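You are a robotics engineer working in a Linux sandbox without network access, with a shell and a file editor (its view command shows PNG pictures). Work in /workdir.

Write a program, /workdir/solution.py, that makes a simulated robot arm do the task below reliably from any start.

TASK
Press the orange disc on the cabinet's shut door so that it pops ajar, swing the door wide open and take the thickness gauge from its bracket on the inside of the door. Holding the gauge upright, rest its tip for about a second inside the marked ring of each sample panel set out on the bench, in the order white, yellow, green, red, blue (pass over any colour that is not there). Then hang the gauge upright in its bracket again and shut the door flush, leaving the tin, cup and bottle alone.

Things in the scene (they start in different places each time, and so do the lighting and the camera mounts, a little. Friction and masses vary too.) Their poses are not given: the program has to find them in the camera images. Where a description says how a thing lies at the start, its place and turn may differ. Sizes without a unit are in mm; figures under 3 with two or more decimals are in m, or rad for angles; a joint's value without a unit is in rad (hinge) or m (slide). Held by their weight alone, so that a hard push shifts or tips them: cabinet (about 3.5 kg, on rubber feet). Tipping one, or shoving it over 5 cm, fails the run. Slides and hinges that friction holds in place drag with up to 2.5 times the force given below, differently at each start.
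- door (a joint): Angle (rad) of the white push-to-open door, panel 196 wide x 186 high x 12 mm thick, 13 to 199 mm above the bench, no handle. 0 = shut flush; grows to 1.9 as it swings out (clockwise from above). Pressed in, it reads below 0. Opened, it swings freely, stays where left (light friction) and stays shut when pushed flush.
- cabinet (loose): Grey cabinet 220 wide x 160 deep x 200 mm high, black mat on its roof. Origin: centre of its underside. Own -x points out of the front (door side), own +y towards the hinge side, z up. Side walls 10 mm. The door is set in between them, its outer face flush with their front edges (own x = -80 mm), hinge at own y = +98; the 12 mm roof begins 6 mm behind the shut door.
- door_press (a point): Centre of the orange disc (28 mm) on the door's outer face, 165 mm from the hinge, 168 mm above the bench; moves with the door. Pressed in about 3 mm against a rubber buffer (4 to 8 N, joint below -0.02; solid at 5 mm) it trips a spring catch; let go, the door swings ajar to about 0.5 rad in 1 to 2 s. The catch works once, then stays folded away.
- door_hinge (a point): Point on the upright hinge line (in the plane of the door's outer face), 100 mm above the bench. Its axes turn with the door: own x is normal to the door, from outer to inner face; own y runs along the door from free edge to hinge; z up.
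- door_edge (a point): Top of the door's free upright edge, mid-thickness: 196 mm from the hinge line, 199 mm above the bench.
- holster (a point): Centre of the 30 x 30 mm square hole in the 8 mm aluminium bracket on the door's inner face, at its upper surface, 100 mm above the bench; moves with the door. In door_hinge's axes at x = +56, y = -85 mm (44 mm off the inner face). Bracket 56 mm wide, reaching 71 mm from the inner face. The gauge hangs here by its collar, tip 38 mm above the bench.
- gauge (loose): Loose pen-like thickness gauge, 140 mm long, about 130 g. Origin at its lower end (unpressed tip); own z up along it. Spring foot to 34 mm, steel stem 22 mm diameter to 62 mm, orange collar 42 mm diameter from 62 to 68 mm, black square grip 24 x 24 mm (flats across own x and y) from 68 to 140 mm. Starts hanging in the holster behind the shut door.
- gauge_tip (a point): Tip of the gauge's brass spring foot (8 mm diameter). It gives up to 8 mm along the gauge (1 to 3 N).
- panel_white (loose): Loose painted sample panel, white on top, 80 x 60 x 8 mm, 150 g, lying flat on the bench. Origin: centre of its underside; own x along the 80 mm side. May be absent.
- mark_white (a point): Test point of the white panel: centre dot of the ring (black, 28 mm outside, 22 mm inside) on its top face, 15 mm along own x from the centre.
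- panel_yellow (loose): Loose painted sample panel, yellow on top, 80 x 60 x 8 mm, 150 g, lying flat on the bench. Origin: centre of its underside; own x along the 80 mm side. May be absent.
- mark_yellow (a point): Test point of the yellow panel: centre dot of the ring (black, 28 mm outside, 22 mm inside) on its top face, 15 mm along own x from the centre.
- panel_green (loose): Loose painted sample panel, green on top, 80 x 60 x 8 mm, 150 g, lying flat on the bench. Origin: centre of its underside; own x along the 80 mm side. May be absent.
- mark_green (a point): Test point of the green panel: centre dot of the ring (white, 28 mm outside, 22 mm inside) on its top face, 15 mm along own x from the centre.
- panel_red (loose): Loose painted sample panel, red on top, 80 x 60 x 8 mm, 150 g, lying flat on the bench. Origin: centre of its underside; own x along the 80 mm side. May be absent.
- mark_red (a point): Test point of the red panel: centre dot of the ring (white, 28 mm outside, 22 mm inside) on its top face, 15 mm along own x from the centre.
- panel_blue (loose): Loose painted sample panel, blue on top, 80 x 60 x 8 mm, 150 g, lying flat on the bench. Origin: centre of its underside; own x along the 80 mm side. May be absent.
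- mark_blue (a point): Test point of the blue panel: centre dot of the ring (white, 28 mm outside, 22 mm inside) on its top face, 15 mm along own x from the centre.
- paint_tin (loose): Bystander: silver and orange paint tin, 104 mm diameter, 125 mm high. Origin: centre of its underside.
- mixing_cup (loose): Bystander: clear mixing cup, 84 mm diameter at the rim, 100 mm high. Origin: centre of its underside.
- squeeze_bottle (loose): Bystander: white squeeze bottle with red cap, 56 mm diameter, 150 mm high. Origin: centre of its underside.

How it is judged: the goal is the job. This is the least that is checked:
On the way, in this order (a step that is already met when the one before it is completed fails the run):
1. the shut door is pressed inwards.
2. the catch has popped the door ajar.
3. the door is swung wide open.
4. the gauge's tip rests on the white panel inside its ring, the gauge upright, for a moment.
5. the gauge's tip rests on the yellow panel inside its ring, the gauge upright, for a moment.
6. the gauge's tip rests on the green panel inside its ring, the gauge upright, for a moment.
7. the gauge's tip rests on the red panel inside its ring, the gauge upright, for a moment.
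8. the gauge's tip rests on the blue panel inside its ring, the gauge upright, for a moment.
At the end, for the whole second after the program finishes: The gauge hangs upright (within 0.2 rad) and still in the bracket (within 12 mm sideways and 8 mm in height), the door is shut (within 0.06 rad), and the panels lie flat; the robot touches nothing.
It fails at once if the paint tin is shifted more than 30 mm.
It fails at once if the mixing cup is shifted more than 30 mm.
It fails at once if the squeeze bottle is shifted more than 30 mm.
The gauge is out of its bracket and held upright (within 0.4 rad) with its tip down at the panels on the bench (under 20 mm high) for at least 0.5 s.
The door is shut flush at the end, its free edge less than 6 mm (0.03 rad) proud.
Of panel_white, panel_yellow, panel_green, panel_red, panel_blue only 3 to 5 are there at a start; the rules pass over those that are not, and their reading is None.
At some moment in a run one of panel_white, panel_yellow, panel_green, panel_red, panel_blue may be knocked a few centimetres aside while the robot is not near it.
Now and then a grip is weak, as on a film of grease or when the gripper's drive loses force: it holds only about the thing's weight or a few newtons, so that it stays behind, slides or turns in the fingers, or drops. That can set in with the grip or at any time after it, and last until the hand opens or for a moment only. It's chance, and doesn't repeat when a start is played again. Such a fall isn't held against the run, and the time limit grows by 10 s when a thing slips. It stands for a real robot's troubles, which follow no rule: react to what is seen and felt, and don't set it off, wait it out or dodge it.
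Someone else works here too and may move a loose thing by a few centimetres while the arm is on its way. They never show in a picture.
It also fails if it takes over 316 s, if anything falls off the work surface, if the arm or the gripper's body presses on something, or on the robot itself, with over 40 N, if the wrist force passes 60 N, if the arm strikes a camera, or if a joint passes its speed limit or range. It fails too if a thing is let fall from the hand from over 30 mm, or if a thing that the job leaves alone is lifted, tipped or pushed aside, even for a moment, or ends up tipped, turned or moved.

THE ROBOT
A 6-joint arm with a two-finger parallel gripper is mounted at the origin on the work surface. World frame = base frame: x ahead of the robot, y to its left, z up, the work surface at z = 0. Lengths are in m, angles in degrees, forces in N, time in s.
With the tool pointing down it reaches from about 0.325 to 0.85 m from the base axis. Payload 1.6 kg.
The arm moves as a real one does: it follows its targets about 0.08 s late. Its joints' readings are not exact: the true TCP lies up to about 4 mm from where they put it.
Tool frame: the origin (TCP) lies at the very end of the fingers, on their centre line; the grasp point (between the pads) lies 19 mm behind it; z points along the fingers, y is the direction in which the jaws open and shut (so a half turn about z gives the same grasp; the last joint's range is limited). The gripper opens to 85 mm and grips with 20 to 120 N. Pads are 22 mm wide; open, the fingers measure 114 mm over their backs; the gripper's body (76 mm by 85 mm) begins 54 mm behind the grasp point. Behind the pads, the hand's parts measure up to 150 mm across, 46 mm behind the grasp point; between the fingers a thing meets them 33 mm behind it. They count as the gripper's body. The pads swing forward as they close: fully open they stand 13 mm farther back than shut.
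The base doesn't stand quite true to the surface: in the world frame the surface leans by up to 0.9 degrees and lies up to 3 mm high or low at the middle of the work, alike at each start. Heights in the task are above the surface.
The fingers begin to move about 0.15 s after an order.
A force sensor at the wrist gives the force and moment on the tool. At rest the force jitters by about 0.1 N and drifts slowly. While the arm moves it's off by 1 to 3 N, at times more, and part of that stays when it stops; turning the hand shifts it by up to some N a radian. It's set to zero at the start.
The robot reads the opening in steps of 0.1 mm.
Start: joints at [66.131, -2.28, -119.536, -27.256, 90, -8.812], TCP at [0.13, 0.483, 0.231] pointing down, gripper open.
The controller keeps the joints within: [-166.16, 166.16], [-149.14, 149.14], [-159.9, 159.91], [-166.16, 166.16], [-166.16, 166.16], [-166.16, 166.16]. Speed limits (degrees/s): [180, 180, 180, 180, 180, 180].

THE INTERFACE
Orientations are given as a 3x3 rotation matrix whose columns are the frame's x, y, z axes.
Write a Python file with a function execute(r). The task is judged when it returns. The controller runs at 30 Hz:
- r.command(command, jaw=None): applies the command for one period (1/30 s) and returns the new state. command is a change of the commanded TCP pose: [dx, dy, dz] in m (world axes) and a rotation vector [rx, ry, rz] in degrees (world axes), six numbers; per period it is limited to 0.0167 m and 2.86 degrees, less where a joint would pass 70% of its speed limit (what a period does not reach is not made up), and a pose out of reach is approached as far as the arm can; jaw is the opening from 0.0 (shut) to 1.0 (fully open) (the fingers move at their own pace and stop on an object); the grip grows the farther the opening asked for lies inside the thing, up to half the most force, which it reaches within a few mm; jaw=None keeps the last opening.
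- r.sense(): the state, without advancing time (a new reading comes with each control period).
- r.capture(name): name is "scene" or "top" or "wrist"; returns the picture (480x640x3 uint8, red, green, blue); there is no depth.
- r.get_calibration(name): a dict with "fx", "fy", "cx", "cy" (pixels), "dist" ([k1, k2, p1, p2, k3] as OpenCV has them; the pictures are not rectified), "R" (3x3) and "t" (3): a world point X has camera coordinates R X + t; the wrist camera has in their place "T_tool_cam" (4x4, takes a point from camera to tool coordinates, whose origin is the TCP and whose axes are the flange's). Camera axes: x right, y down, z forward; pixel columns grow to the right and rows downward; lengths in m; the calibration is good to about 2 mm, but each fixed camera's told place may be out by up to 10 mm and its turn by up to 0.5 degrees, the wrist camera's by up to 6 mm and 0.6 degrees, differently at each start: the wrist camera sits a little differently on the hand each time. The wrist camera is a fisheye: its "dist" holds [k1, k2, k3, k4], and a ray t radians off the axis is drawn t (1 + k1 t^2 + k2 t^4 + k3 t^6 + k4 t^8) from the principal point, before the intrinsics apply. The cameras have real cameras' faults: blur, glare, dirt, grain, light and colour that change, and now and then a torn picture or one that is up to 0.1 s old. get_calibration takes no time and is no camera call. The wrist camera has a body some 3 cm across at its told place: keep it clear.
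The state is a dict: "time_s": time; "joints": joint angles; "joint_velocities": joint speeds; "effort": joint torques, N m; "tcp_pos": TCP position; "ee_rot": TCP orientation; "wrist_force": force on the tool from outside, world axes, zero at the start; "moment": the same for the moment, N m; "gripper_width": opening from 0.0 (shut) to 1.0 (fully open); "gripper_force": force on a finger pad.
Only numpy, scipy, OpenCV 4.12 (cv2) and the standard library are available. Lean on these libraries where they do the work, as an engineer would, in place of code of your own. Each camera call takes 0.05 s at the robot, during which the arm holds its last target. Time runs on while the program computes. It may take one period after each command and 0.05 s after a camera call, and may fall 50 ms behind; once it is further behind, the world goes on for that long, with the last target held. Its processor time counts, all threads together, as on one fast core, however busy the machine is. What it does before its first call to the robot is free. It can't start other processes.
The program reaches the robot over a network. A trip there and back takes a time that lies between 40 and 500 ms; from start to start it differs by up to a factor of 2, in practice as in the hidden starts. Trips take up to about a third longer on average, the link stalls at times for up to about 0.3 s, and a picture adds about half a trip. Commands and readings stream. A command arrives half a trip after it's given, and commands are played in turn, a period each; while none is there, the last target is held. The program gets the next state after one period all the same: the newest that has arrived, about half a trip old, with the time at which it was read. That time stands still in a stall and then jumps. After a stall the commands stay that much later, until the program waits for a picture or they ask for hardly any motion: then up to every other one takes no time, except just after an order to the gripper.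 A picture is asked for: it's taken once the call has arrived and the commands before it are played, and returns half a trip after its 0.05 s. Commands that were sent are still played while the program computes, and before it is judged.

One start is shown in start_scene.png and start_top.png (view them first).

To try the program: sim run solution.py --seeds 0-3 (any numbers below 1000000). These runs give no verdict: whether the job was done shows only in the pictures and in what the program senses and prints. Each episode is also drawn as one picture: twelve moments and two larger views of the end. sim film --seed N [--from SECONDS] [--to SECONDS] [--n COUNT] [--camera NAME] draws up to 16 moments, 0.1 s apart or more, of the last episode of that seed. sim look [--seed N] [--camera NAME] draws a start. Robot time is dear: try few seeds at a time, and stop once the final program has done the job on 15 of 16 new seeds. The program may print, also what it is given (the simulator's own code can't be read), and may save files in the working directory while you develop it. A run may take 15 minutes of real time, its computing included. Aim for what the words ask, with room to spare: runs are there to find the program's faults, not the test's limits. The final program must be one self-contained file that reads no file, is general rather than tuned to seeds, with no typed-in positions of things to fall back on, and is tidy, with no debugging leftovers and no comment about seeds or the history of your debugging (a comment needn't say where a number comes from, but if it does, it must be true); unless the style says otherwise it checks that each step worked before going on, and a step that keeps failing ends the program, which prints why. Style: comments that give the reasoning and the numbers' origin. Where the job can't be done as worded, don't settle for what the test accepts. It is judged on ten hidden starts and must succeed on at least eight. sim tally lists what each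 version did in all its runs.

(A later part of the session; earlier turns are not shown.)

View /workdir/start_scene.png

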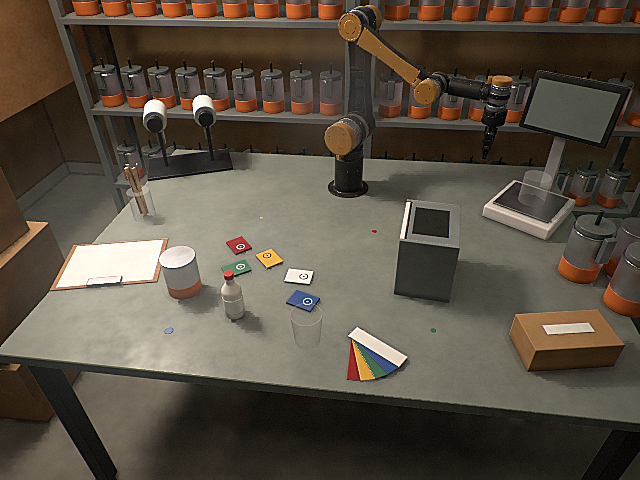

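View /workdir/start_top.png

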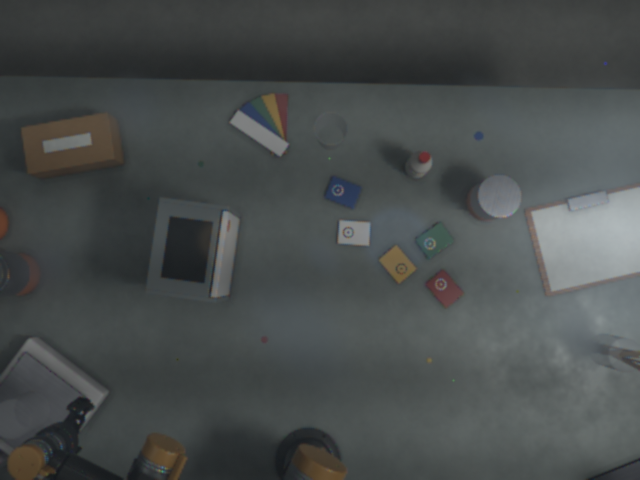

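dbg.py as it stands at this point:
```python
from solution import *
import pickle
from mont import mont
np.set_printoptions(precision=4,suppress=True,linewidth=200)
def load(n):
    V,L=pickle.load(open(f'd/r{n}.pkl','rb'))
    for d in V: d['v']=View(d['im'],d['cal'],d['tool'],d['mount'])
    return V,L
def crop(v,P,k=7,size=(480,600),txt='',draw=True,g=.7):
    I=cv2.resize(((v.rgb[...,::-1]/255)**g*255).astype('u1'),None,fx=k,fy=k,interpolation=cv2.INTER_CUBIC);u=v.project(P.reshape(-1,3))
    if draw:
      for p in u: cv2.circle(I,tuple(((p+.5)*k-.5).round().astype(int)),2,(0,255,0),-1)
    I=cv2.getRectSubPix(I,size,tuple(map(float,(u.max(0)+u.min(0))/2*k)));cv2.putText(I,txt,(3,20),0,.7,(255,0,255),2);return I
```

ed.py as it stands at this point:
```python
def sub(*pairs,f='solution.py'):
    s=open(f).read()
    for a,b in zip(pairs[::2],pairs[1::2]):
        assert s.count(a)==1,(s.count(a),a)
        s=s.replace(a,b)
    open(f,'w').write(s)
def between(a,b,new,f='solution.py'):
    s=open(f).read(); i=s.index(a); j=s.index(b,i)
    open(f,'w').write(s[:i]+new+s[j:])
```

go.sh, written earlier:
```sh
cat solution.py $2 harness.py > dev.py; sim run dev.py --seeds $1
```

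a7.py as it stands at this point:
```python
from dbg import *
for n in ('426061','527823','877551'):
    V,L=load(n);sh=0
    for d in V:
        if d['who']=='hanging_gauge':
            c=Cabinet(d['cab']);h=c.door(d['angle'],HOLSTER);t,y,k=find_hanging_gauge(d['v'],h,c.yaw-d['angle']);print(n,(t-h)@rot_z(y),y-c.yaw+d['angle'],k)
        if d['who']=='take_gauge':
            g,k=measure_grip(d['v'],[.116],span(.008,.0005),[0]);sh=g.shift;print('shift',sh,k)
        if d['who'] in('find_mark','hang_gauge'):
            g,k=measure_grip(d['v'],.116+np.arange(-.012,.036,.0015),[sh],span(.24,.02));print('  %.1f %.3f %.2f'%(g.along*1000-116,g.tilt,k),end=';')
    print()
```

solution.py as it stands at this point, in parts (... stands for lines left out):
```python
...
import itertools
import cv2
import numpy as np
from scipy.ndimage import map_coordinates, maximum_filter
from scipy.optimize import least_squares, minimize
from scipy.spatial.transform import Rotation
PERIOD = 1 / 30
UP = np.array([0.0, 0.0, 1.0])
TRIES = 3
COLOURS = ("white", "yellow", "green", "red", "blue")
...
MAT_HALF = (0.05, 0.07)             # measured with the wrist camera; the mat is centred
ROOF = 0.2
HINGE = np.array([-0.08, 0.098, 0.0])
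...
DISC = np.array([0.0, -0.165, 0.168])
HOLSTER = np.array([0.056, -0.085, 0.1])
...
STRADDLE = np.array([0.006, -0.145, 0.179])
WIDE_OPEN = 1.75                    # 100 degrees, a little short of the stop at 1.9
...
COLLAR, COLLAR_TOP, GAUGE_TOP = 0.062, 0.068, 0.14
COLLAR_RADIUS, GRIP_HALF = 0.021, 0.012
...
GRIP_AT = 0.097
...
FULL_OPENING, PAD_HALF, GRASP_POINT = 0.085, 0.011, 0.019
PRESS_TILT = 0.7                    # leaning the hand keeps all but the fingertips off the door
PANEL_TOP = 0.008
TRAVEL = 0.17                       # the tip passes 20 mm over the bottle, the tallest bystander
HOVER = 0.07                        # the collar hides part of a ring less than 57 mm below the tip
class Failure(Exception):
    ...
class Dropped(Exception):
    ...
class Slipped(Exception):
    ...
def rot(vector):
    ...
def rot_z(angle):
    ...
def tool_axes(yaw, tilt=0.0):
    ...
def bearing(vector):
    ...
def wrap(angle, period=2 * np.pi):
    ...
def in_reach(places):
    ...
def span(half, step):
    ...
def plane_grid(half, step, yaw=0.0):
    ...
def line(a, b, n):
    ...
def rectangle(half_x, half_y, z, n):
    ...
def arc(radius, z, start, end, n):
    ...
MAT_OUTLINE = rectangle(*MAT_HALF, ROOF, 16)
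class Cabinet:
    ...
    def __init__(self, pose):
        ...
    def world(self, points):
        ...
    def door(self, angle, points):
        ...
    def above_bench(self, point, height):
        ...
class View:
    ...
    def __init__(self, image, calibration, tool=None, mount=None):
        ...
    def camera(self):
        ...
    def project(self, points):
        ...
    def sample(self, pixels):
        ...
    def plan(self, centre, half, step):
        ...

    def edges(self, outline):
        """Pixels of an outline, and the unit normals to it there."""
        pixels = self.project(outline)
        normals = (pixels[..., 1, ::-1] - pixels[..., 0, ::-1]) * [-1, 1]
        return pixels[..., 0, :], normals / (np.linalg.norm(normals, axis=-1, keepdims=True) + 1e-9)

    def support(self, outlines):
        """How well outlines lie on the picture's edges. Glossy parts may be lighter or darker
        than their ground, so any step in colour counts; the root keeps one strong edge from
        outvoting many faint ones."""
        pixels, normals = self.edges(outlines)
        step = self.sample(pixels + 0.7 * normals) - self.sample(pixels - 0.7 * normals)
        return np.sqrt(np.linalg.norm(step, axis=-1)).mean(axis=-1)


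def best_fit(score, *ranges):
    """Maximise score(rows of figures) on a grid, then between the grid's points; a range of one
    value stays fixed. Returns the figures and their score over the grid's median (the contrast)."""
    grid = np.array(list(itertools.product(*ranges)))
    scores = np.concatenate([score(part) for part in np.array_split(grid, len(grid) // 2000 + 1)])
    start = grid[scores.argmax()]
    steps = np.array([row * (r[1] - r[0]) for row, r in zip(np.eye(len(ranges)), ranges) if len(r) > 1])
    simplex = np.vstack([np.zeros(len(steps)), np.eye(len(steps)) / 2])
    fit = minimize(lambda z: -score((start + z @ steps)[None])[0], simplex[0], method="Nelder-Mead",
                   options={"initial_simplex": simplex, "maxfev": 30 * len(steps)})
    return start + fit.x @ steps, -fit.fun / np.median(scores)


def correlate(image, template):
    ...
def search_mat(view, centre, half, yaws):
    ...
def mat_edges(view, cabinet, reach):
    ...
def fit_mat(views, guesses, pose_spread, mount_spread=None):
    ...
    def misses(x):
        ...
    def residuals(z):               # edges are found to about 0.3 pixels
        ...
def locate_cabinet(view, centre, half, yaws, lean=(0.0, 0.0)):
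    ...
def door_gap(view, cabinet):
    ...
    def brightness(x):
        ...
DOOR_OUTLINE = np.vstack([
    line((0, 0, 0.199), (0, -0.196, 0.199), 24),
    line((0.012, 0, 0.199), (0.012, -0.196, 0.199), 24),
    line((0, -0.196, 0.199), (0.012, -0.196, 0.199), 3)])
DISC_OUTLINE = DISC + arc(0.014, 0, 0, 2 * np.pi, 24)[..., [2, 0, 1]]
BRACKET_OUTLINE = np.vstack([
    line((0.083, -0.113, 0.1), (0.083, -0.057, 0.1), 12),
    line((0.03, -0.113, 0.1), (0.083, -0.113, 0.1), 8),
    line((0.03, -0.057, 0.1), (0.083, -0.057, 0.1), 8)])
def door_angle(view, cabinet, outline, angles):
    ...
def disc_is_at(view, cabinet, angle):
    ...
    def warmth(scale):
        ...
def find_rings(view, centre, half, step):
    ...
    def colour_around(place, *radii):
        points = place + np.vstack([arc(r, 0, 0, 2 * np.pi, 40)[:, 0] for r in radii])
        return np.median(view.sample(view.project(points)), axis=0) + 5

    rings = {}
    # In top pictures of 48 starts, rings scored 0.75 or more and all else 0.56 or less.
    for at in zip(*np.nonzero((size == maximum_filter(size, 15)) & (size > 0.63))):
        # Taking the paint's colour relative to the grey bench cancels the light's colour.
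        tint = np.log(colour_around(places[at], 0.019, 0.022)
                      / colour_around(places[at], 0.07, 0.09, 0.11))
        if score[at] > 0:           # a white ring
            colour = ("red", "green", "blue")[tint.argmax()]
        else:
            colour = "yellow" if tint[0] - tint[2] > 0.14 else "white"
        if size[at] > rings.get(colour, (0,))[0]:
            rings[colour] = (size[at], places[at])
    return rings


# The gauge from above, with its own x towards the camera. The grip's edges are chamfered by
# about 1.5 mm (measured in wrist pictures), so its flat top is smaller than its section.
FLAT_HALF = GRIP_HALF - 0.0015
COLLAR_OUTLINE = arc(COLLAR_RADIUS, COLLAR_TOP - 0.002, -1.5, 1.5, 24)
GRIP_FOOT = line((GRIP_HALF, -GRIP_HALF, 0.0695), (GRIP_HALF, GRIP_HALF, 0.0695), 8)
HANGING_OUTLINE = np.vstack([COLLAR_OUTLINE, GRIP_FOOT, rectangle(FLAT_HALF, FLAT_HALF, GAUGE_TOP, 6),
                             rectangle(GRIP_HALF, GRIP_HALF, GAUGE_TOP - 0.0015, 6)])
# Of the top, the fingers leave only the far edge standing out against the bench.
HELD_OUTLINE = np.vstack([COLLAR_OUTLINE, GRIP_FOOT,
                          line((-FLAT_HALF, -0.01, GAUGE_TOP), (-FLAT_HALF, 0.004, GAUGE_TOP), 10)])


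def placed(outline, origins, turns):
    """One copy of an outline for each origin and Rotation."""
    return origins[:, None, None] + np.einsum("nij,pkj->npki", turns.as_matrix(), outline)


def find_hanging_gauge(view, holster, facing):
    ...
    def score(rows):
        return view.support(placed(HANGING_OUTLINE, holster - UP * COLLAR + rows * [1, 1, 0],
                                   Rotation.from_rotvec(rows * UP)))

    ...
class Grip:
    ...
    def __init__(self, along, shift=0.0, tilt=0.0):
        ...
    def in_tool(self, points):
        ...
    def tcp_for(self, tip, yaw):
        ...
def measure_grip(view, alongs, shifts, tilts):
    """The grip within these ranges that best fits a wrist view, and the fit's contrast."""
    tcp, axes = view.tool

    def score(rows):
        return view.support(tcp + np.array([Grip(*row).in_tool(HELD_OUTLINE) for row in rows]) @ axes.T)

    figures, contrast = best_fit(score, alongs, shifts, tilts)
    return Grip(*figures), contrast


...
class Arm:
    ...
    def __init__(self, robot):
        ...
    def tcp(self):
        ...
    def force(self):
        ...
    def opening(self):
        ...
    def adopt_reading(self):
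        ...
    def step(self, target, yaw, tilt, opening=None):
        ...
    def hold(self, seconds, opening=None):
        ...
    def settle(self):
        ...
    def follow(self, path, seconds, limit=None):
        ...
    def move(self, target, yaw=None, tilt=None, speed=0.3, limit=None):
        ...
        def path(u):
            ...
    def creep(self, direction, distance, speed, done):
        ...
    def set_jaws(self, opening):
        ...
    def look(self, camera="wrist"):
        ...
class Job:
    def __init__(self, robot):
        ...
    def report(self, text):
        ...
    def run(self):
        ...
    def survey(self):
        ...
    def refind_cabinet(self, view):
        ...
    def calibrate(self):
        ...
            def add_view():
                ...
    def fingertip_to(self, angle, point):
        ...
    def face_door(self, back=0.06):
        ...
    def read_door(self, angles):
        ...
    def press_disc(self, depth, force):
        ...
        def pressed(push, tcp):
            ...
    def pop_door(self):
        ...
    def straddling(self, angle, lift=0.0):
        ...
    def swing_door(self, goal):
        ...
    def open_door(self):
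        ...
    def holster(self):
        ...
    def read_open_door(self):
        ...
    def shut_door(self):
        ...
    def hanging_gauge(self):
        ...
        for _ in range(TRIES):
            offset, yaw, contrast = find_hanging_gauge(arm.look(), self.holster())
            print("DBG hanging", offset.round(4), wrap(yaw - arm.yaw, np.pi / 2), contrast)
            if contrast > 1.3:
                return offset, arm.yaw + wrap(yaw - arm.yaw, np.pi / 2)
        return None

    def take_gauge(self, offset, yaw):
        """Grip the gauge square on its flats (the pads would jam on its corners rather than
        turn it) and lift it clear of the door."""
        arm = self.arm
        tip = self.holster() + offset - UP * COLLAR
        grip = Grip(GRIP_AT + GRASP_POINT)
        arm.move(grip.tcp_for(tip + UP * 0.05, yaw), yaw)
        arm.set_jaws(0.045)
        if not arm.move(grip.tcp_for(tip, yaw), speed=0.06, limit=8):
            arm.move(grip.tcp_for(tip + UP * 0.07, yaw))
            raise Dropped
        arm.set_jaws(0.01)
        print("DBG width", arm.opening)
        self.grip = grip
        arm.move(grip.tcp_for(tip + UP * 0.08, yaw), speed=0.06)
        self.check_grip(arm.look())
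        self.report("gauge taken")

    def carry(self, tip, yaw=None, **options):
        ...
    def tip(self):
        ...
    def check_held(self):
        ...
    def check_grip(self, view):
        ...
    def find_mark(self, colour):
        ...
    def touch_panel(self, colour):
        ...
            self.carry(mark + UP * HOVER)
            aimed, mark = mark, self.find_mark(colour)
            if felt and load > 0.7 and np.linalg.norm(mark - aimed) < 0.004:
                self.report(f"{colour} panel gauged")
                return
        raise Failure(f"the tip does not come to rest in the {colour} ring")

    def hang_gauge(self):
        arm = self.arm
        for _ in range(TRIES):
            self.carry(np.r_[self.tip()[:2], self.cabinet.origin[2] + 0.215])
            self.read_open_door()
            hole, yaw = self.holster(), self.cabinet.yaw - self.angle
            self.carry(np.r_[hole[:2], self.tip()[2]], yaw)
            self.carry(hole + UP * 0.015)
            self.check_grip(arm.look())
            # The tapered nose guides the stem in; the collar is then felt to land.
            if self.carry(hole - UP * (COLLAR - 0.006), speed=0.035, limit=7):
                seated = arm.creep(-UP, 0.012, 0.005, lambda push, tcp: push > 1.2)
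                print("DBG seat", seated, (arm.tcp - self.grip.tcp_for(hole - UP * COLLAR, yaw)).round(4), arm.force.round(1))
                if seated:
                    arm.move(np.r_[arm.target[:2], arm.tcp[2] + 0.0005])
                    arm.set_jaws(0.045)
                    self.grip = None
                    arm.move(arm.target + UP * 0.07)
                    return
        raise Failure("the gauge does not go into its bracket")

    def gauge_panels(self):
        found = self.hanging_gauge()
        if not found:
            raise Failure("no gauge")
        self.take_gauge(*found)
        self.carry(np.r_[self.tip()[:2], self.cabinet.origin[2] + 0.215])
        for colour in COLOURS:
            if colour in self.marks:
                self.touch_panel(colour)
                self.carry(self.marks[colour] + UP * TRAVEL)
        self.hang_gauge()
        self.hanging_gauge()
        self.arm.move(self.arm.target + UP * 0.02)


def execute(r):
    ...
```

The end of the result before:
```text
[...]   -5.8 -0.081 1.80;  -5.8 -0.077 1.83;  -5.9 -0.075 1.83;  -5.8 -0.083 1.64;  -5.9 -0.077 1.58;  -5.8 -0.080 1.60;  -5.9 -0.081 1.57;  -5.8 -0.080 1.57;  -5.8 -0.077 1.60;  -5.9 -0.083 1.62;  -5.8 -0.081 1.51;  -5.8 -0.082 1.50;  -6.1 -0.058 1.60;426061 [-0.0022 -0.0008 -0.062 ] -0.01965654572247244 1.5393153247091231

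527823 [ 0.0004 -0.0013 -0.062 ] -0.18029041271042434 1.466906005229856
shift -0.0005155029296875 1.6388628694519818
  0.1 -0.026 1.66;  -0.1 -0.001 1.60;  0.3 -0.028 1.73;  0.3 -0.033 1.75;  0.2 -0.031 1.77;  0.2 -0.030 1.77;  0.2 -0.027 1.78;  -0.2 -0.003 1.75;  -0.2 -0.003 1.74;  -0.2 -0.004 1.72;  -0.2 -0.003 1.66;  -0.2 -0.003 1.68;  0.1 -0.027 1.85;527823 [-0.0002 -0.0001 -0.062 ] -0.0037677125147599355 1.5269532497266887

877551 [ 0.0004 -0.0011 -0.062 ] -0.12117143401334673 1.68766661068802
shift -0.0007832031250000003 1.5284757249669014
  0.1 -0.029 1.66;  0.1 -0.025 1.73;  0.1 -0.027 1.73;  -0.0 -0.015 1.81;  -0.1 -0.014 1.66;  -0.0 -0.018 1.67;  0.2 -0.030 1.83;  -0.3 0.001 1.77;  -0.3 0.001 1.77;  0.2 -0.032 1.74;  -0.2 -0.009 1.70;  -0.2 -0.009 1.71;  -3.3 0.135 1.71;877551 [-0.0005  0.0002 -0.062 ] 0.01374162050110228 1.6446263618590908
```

```bash
cd /workdir; cat > a8.py <<'E'
from dbg import *
import solution as S
S.HELD_OUTLINE=H=np.vstack([COLLAR_OUTLINE,line((-FLAT_HALF, -0.01, GAUGE_TOP), (-FLAT_HALF, 0.004, GAUGE_TOP), 12)])
ims=[]
for n in ('426061','527823','877551'):
    V,L=load(n);sh=0;print(V[-1]['mount'])
    for i,d in enumerate([d for d in V if d['who'] in('take_gauge','find_mark','hang_gauge')]):
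        g,k=measure_grip(d['v'],.116+np.arange(-.012,.036,.0015),[0],span(.24,.02));print('  %.1f %.3f %.2f'%(g.along*1000-116,g.tilt,k),end=';')
        if i in(0,2,8,13): ims.append(crop(d['v'],d['tool'][0]+g.in_tool(H[::2,0])@d['tool'][1].T))
    print()
mont(ims,'t.png',4)
E
python a8.py
```

View /workdir/t.png

```text
[ 0.0025  0.0048  0.0003 -0.0001  0.0016  0.0031]
  -9.3 -0.024 1.61;  -8.9 -0.041 2.12;  -8.9 -0.035 2.19;  -9.0 -0.036 2.18;  -9.0 -0.041 1.86;  -9.0 -0.037 1.76;  -9.0 -0.037 1.79;  -8.9 -0.041 1.79;  -8.9 -0.041 1.78;  -9.0 -0.037 1.78;  -8.9 -0.043 1.88;  -9.0 -0.037 1.66;  -9.0 -0.037 1.66;  -9.3 -0.023 1.67;
[ 0.0053 -0.0004 -0.0013  0.0039 -0.0019 -0.0003]
  -0.4 -0.024 1.93;  -0.4 -0.020 1.89;  -0.4 -0.015 1.81;  -0.3 -0.026 2.05;  -0.2 -0.041 1.81;  -0.3 -0.030 1.92;  -0.4 -0.027 1.93;  -0.3 -0.026 1.86;  -1.1 0.022 1.87;  -1.1 0.023 1.86;  -1.0 0.016 1.88;  -4.8 0.163 1.86;  -4.8 0.162 1.86;  -0.4 -0.022 1.92;
[-0.0001 -0.0005  0.0021 -0.0043  0.0026 -0.0005]
  -0.7 -0.027 1.84;  -0.8 -0.028 1.78;  -0.7 -0.025 1.81;  -0.7 -0.026 1.83;  -1.6 0.019 1.97;  -1.6 0.025 1.83;  -1.6 0.023 1.83;  -1.6 0.022 1.93;  -1.5 0.022 1.92;  -1.5 0.021 1.93;  -1.6 0.025 1.83;  -1.5 0.021 1.85;  -1.5 0.021 1.86;  -5.6 0.167 1.85;
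```

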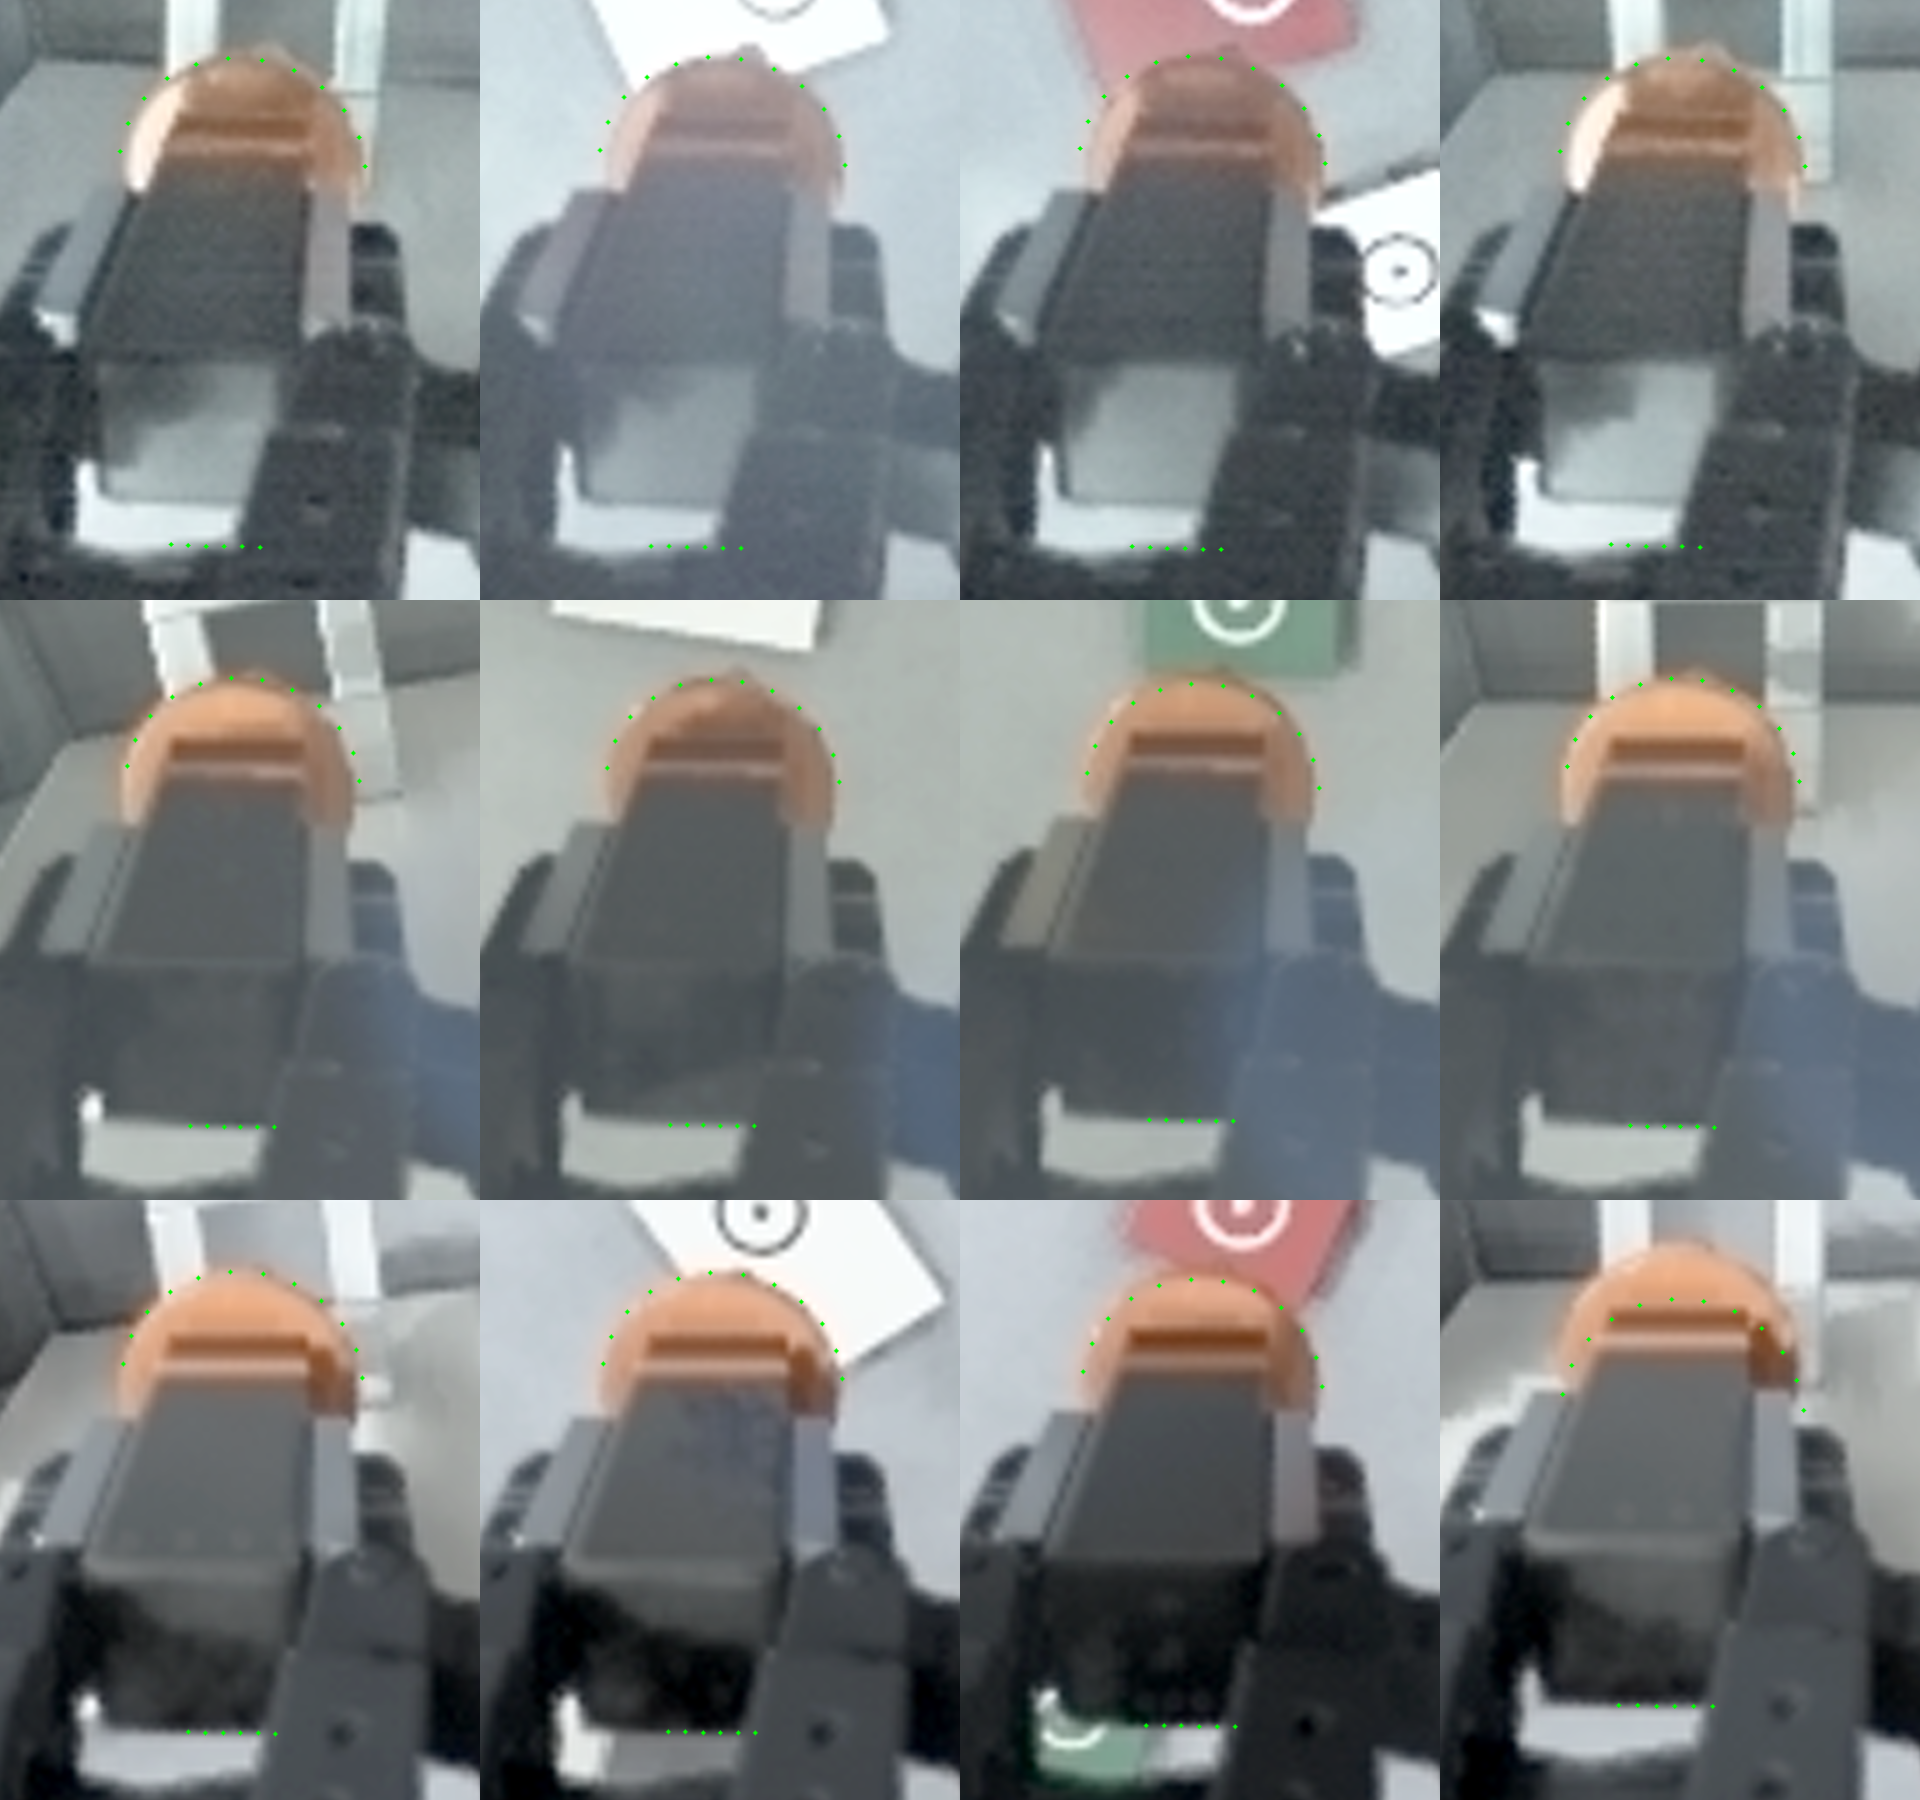

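```bash
cd /workdir; python - <<'E'
from ed import *
between('    def support(','def best_fit','''    def support(self, outlines, inside=None):
        """How well outlines lie on the picture's edges. Glossy parts may be lighter or darker
        than their ground, so any step in colour counts, unless `inside` says in which colour
        the side to the outline's left (from above) stands out. The root keeps one strong edge
        from outvoting many faint ones."""
        pixels, normals = self.edges(outlines)
        step = self.sample(pixels + 0.8 * normals) - self.sample(pixels - 0.8 * normals)
        size = np.linalg.norm(step, axis=-1) if inside is None else step @ inside
        return np.sqrt(np.maximum(size, 0)).mean(axis=-1)


''')
sub('''# Of the top, the fingers leave only the far edge standing out against the bench.
HELD_OUTLINE = np.vstack([COLLAR_OUTLINE, GRIP_FOOT,
                          line((-FLAT_HALF, -0.01, GAUGE_TOP), (-FLAT_HALF, 0.004, GAUGE_TOP), 10)])
''','''# Of the held gauge's top, only this part of the far edge stands out against the bench.
TOP_EDGE = line((-FLAT_HALF, 0.01, GAUGE_TOP), (-FLAT_HALF, -0.005, GAUGE_TOP), 10)
ORANGE, DARK = np.array([1.0, 0.0, -1.0]), np.full(3, -0.5)
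''','''        return view.support(tcp + np.array([Grip(*row).in_tool(HELD_OUTLINE) for row in rows]) @ axes.T)
''','''        outlines = tcp + np.array([Grip(*row).in_tool(outline) for row in rows]) @ axes.T
        rims, tops = np.split(outlines, [len(COLLAR_OUTLINE)], axis=1)
        return view.support(rims) + view.support(rims, ORANGE) + view.support(tops, DARK)
''','''    tcp, axes = view.tool

''','''    tcp, axes = view.tool
    outline = np.vstack([COLLAR_OUTLINE, TOP_EDGE])

''','''        return view.support(placed(HANGING_OUTLINE, holster - UP * COLLAR + rows * [1, 1, 0],
                                   Rotation.from_rotvec(rows * UP)))
''','''        pose = holster - UP * COLLAR + rows * [1, 1, 0], Rotation.from_rotvec(rows * UP)
        return (view.support(placed(HANGING_OUTLINE, *pose))
                + 0.5 * view.support(placed(COLLAR_OUTLINE, *pose), ORANGE))
''')
E
python a7.py
cat > droptest.py <<'E'

def _gp(self):
    arm=self.arm
    arm.hold(PERIOD, 0.055); arm.move(self.holster() + UP * 0.11, self.cabinet.yaw - self.angle, 0.0)
    tip,yaw,c=find_hanging_gauge(arm.look(), self.holster(), arm.yaw)
    self.check_grip=lambda v:None
    self.take_gauge(tip-self.holster()+UP*COLLAR,yaw)
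    self.carry(np.r_[self.tip()[:2], .22])
    p=np.array([.52,0,.17]);self.carry(p,0.);arm.look()
    for o in (.0235,.024,.0243,.0246,.025,.026):
        arm.hold(.5,o);arm.hold(.3,.01);arm.look();print(o,arm.opening)
        if arm.opening<.02:break
    arm.set_jaws(.05);arm.hold(1);self.grip=None;arm.look()
    for q in ([.5,0,.15],[.45,.0,.2],[.5,-.1,.12]):
        arm.move(np.array(q));arm.look()
    arm.move(np.array([.45,.05,.3]));arm.move(np.array([.35,.35,.3]),.7);arm.look('top')
    raise Failure('x')
Job.gauge_panels=_gp
E
bash go.sh 4 droptest.py
```

```text
426061 [ 0.001  -0.0012 -0.062 ] 0.076686055318548 1.5028535028661156
shift -0.009984375000000002 2.502081221245366
  0.1 -0.195 2.64;  0.1 -0.190 2.66;  0.1 -0.190 2.64;  -0.0 -0.199 2.59;  0.0 -0.190 2.62;  0.0 -0.197 2.60;  0.0 -0.203 2.50;  0.0 -0.202 2.59;  0.0 -0.196 2.63;  -2.9 0.184 2.67;  -1.2 0.138 2.51;  -1.2 0.141 2.55;  0.1 -0.171 2.69;426061 [-0.0026 -0.0008 -0.062 ] -0.00581484883044614 1.5194361811888222

527823 [ 0.0004 -0.0012 -0.062 ] -0.18412986178544033 1.4040044139205936
shift -0.010296875000000002 2.73958996114891
  -0.1 -0.040 2.42;  -1.3 0.136 2.39;  -0.1 -0.054 2.28;  -0.0 -0.034 2.33;  -0.0 -0.031 2.30;  -0.1 -0.032 2.29;  -0.0 -0.020 2.39;  -0.1 -0.024 2.35;  -0.1 -0.030 2.35;  -0.1 -0.035 2.29;  -0.1 -0.035 2.33;  -0.1 -0.032 2.32;  -0.1 -0.018 2.37;527823 [-0.0004 -0.0001 -0.062 ] -0.007490775740710109 1.4663597498702583

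877551 [ 0.0004 -0.0011 -0.062 ] -0.12571999283414725 1.6238799492219038
shift -0.009093750000000001 2.920199437449244
  -0.0 -0.001 1.97;  0.0 0.002 1.77;  0.1 -0.003 1.76;  -0.1 -0.001 2.36;  -0.1 -0.005 2.26;  -0.1 -0.002 2.26;  -0.1 -0.001 2.33;  -0.0 0.001 2.21;  0.0 -0.000 2.23;  -0.1 -0.004 2.21;  -0.1 -0.005 2.30;  -0.1 -0.005 2.29;  0.0 -0.004 2.13;877551 [-0.0005  0.0002 -0.062 ] 0.009525179436822961 1.5750492053380674

seed 4: ran (64.96 s, 0.59 s of it while the program computed)
  peaks (forces smoothed over 0.04 s; joint_speed as a share of its limit): {'wrist_N': 9.97, 'joint_speed': 0.49}
  printed:
      0.1 s  panels: white, yellow, green, red, blue
    DBG cal 1.0 [5.0480e-01 4.3010e-01 8.1000e-03 1.4865e+00 5.9000e-03 5.0000e-04] [-0.0005 -0.0003 -0.0056 -0.0052  0.0014 -0.0004]
     13.3 s  wrist camera calibrated, cabinet located
    DBG door 0.5167187500000001 2.842869800342681 [ 0.0011  0.0005 -0.      0.0009 -0.     -0.    ]
    DBG warmth 0.20998226
     23.4 s  door popped ajar to 0.52 rad
    DBG open 1.7276733398437514 1.75 2.9947450983996697 [-0.0005  0.0009  0.     -0.0026 -0.     -0.    ]
     38.0 s  door open to 1.73 rad
    DBG width 0.023200819672131147
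     46.9 s  gauge taken
    0.0235 0.023200819672131147
    0.024 0.023200819672131147
    0.0243 0.010032786885245903
     62.9 s  stopped: x
    saved d/r249617.pkl joints [ -20.  -16. -135.  -69.   86.  -88.] [ 66.  29. -76. -12. 130. 133.]
seed 4 drawn, picture: /workdir/pics/film_7_4.png
1 run
```

```bash
cd /workdir; python - <<'E'
from ed import *
sub('self.sample(pixels + 0.8 * normals) - self.sample(pixels - 0.8 * normals)','self.sample(pixels - 0.8 * normals) - self.sample(pixels + 0.8 * normals)')
E
python a7.py; python - <<'E'
from dbg import *
V,L=load('249617')
for d in V[-9:-5]:
    g,k=measure_grip(d['v'],.116+np.arange(-.012,.036,.0015),[0],span(.24,.02));print('  %.1f %.3f %.2f'%(g.along*1000-116,g.tilt,k))
mont([cv2.resize(d['im'][80:380,120:520,::-1],None,fx=1.6,fy=1.6,interpolation=cv2.INTER_CUBIC) for d in V[-6:]],'t.png',3)
E
```

View /workdir/t.png

```text
426061 [ 0.001  -0.0013 -0.062 ] 0.07522535567997002 1.489518360394532
shift -0.00287060546875 1.7493922791086474
  0.2 -0.038 2.44;  -0.1 -0.035 2.62;  -0.3 -0.033 2.62;  -0.1 -0.046 2.06;  -0.5 -0.041 2.17;  -0.4 -0.042 2.20;  0.4 -0.036 2.13;  -0.1 -0.035 2.11;  -0.1 -0.033 2.14;  -0.4 -0.048 2.22;  -0.6 -0.042 2.15;  -0.6 -0.040 2.15;  -0.1 -0.018 1.98;426061 [-0.0023 -0.0007 -0.062 ] -0.013269995817553504 1.5214959524650833

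527823 [ 0.0006 -0.0011 -0.062 ] -0.1746521745989127 1.44308827203327
shift -0.0006582031250000002 2.207441168966789
  0.3 -0.028 2.62;  0.3 -0.027 2.57;  0.4 -0.034 2.72;  -0.3 0.013 2.35;  0.4 -0.037 2.44;  0.4 -0.037 2.41;  0.3 -0.032 2.64;  -0.2 0.001 2.55;  -0.2 0.001 2.54;  -0.2 -0.001 2.92;  -0.2 -0.002 2.60;  -0.2 0.000 2.64;  0.3 -0.033 2.67;527823 [-0.      0.0001 -0.062 ] -0.01588713338883574 1.4955330107418237

877551 [ 0.0006 -0.0011 -0.062 ] -0.12483815363903816 1.6190123326823265
shift -0.0011499023437500002 2.1229633911347254
  0.6 -0.044 2.56;  0.6 -0.042 2.66;  0.5 -0.041 2.62;  0.2 -0.015 3.10;  -0.1 0.004 2.73;  -0.1 0.002 2.73;  0.0 0.000 2.99;  -0.1 0.002 2.72;  -0.0 0.002 2.76;  -0.1 0.004 2.68;  0.0 -0.003 2.75;  0.0 -0.003 2.77;  0.6 -0.046 2.90;877551 [-0.0002  0.0004 -0.062 ] -0.02570489698559575 1.5900521785360369

  -0.4 -0.020 3.63
  -0.3 -0.020 3.68
  -0.4 -0.018 3.51
  -32.1 0.629 3.69
```

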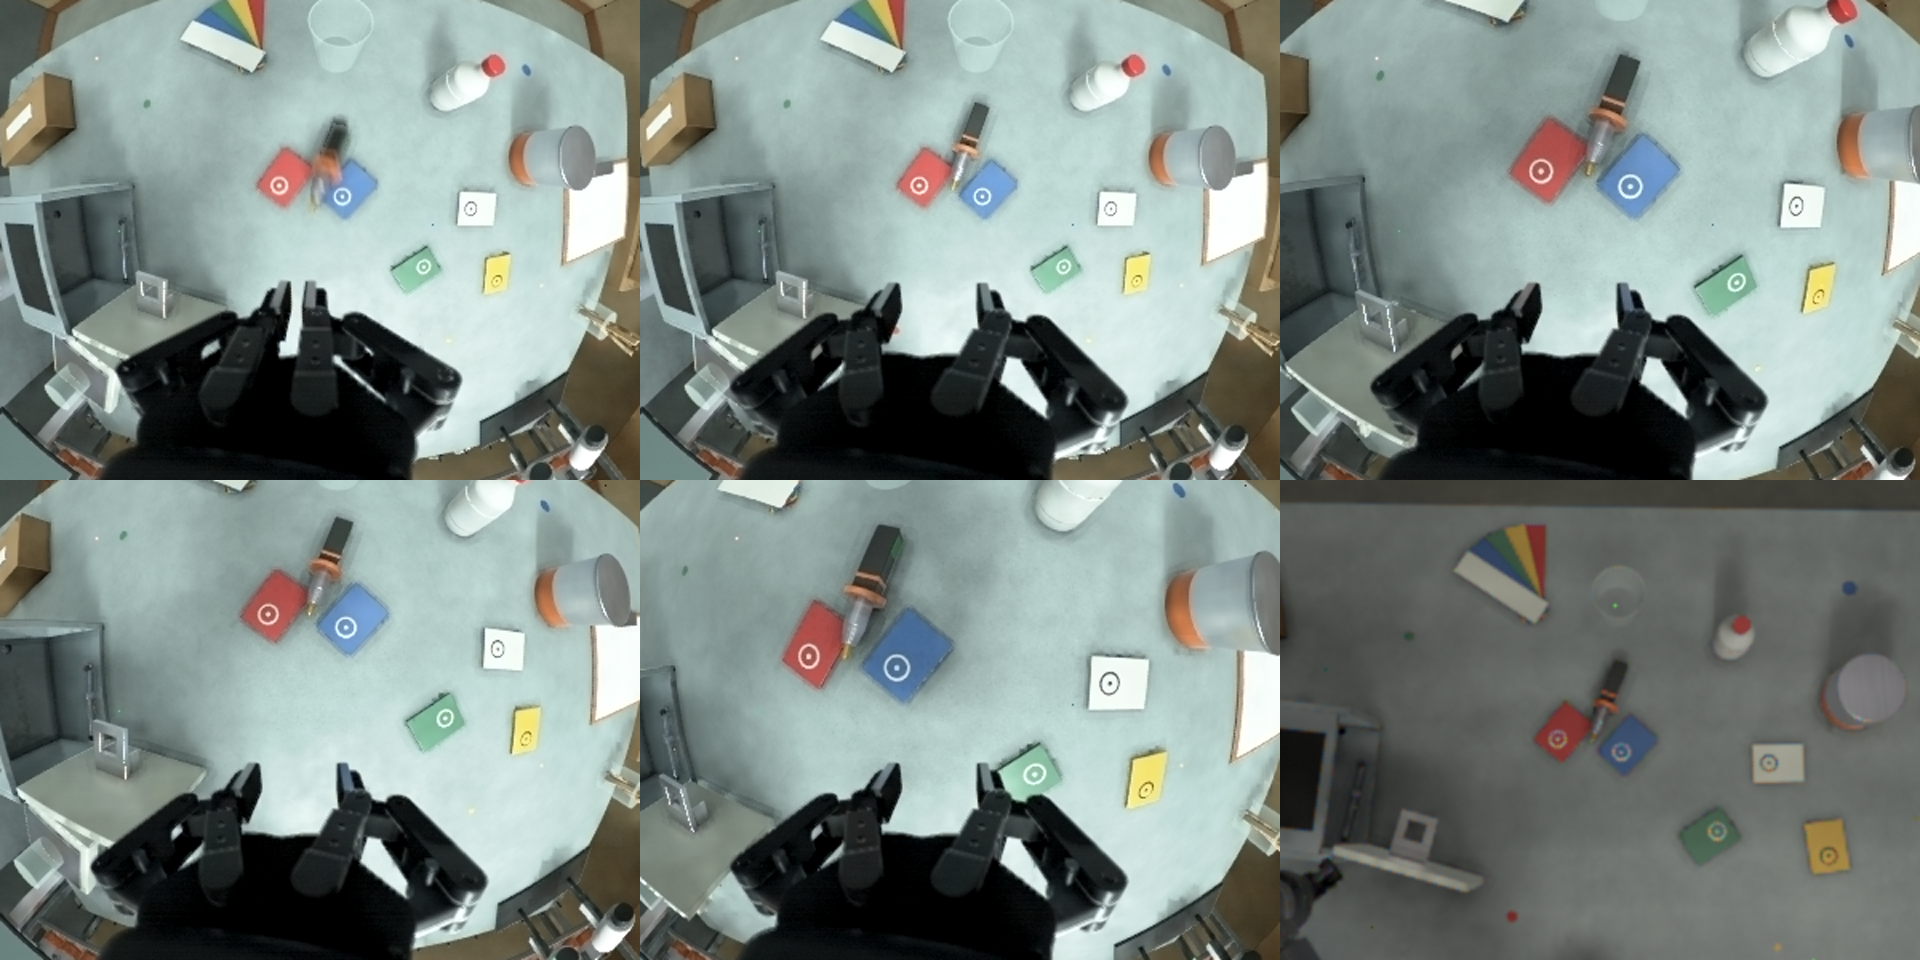

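```bash
cd /workdir; cat > a9.py <<'E'
from dbg import *
D=[load(n)[0] for n in ('426061','527823','877551')]
def mg(view,alongs,shifts,tilts,rim,w):
    tcp,axes=view.tool;outline=np.vstack([rim,TOP_EDGE])
    def score(rows):
        o=tcp+np.array([Grip(*row).in_tool(outline) for row in rows])@axes.T
        r,t=np.split(o,[len(rim)],axis=1)
        return w[0]*view.support(r)+w[1]*view.support(r,ORANGE)+w[2]*view.support(r,np.array([1,-1.,0]))+view.support(t,DARK)
    return best_fit(score,alongs,shifts,tilts)[0]
for z,a,w in((.063,1.5,(0,2,0)),(.063,1.5,(0,1,1)),(.063,1.1,(0,1,1)),(.063,1.5,(.5,1,1)),(.063,1.2,(0,0,2))):
  rim=arc(.021,z,-a,a,30);print(z,a,w)
  for V in D:
    for d in V:
        if d['who']=='take_gauge':
            sh=mg(d['v'],[.116],span(.008,.0005),[0],rim,w)[1];print('  shift %.1f'%(sh*1e3),end=': ')
        if d['who'] in('find_mark','hang_gauge','take_gauge'):
            g=mg(d['v'],.116+np.arange(-.012,.036,.0015),[sh],span(.24,.02),rim,w);print('%4d'%(g[2]*1000),end='')
    print()
E
python a9.py
```

```text
0.063 1.5 (0, 2, 0)
  shift -3.0:  -12 -15  -6  -2 -10 -16 -18  17  19  14 -13 -19 -22 -20
  shift -0.9:  -10 -23 -23 -22  23-153-183  -7 -10 -10 -14 -17 -18 -16
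  shift -1.2:  -21 -23 -19 -20 -23 -22 -20 -20  -5   0 -23 -20 -19 -24
0.063 1.5 (0, 1, 1)
  shift -3.0:  -12 -11  -8  -1 -12 -19 -23  21  21  16 -13 -19 -16 -21
  shift -0.9:  -10 -25 -24 -19  12  -2 -28  -7 -17 -18 -16 -16 -22 -17
  shift -1.2:  -23 -21 -19 -20 -23 -21 -21 -22   0   0 -24 -24 -24 -24
0.063 1.1 (0, 1, 1)
  shift -2.9:   -3  -3  -5  -2  -6 -10 -10  23  24  31  10  -9 -10 -10
  shift -0.9:  -13 -14 -14 -15  15  -4 -17   1 -14 -16 -15 -14 -16 -14
  shift -1.1:   -9 -11 -11 -11 -11 -11 -11 -11   7   1 -28 -10 -10 -11
0.063 1.5 (0.5, 1, 1)
  shift -2.9:  -12 -17 -11 -12 -19 -18 -18  -5  -4  -2 -20 -17 -17 -15
  shift -0.8:  -17 -16 -14 -18 -18 -16 -18 -16   0   0  -2   0  -1 -20
  shift -1.2:  -28 -23 -20 -20  -2   0  -2 -21  15  16 -27   0   0 -27
0.063 1.2 (0, 0, 2)
  shift -3.0:   -6  -7  -9  -7 -12 -16 -18  32  52-201 -14 -14 -14 -25
  shift -0.9:  -11 -15 -15 -16   0   0   0   0 -15 -15   0   0 -12 -15
  shift -1.1:  -24 -24 -10 -10 -10 -23 -23 -24   7  17 -26 -26 -26 -24
```

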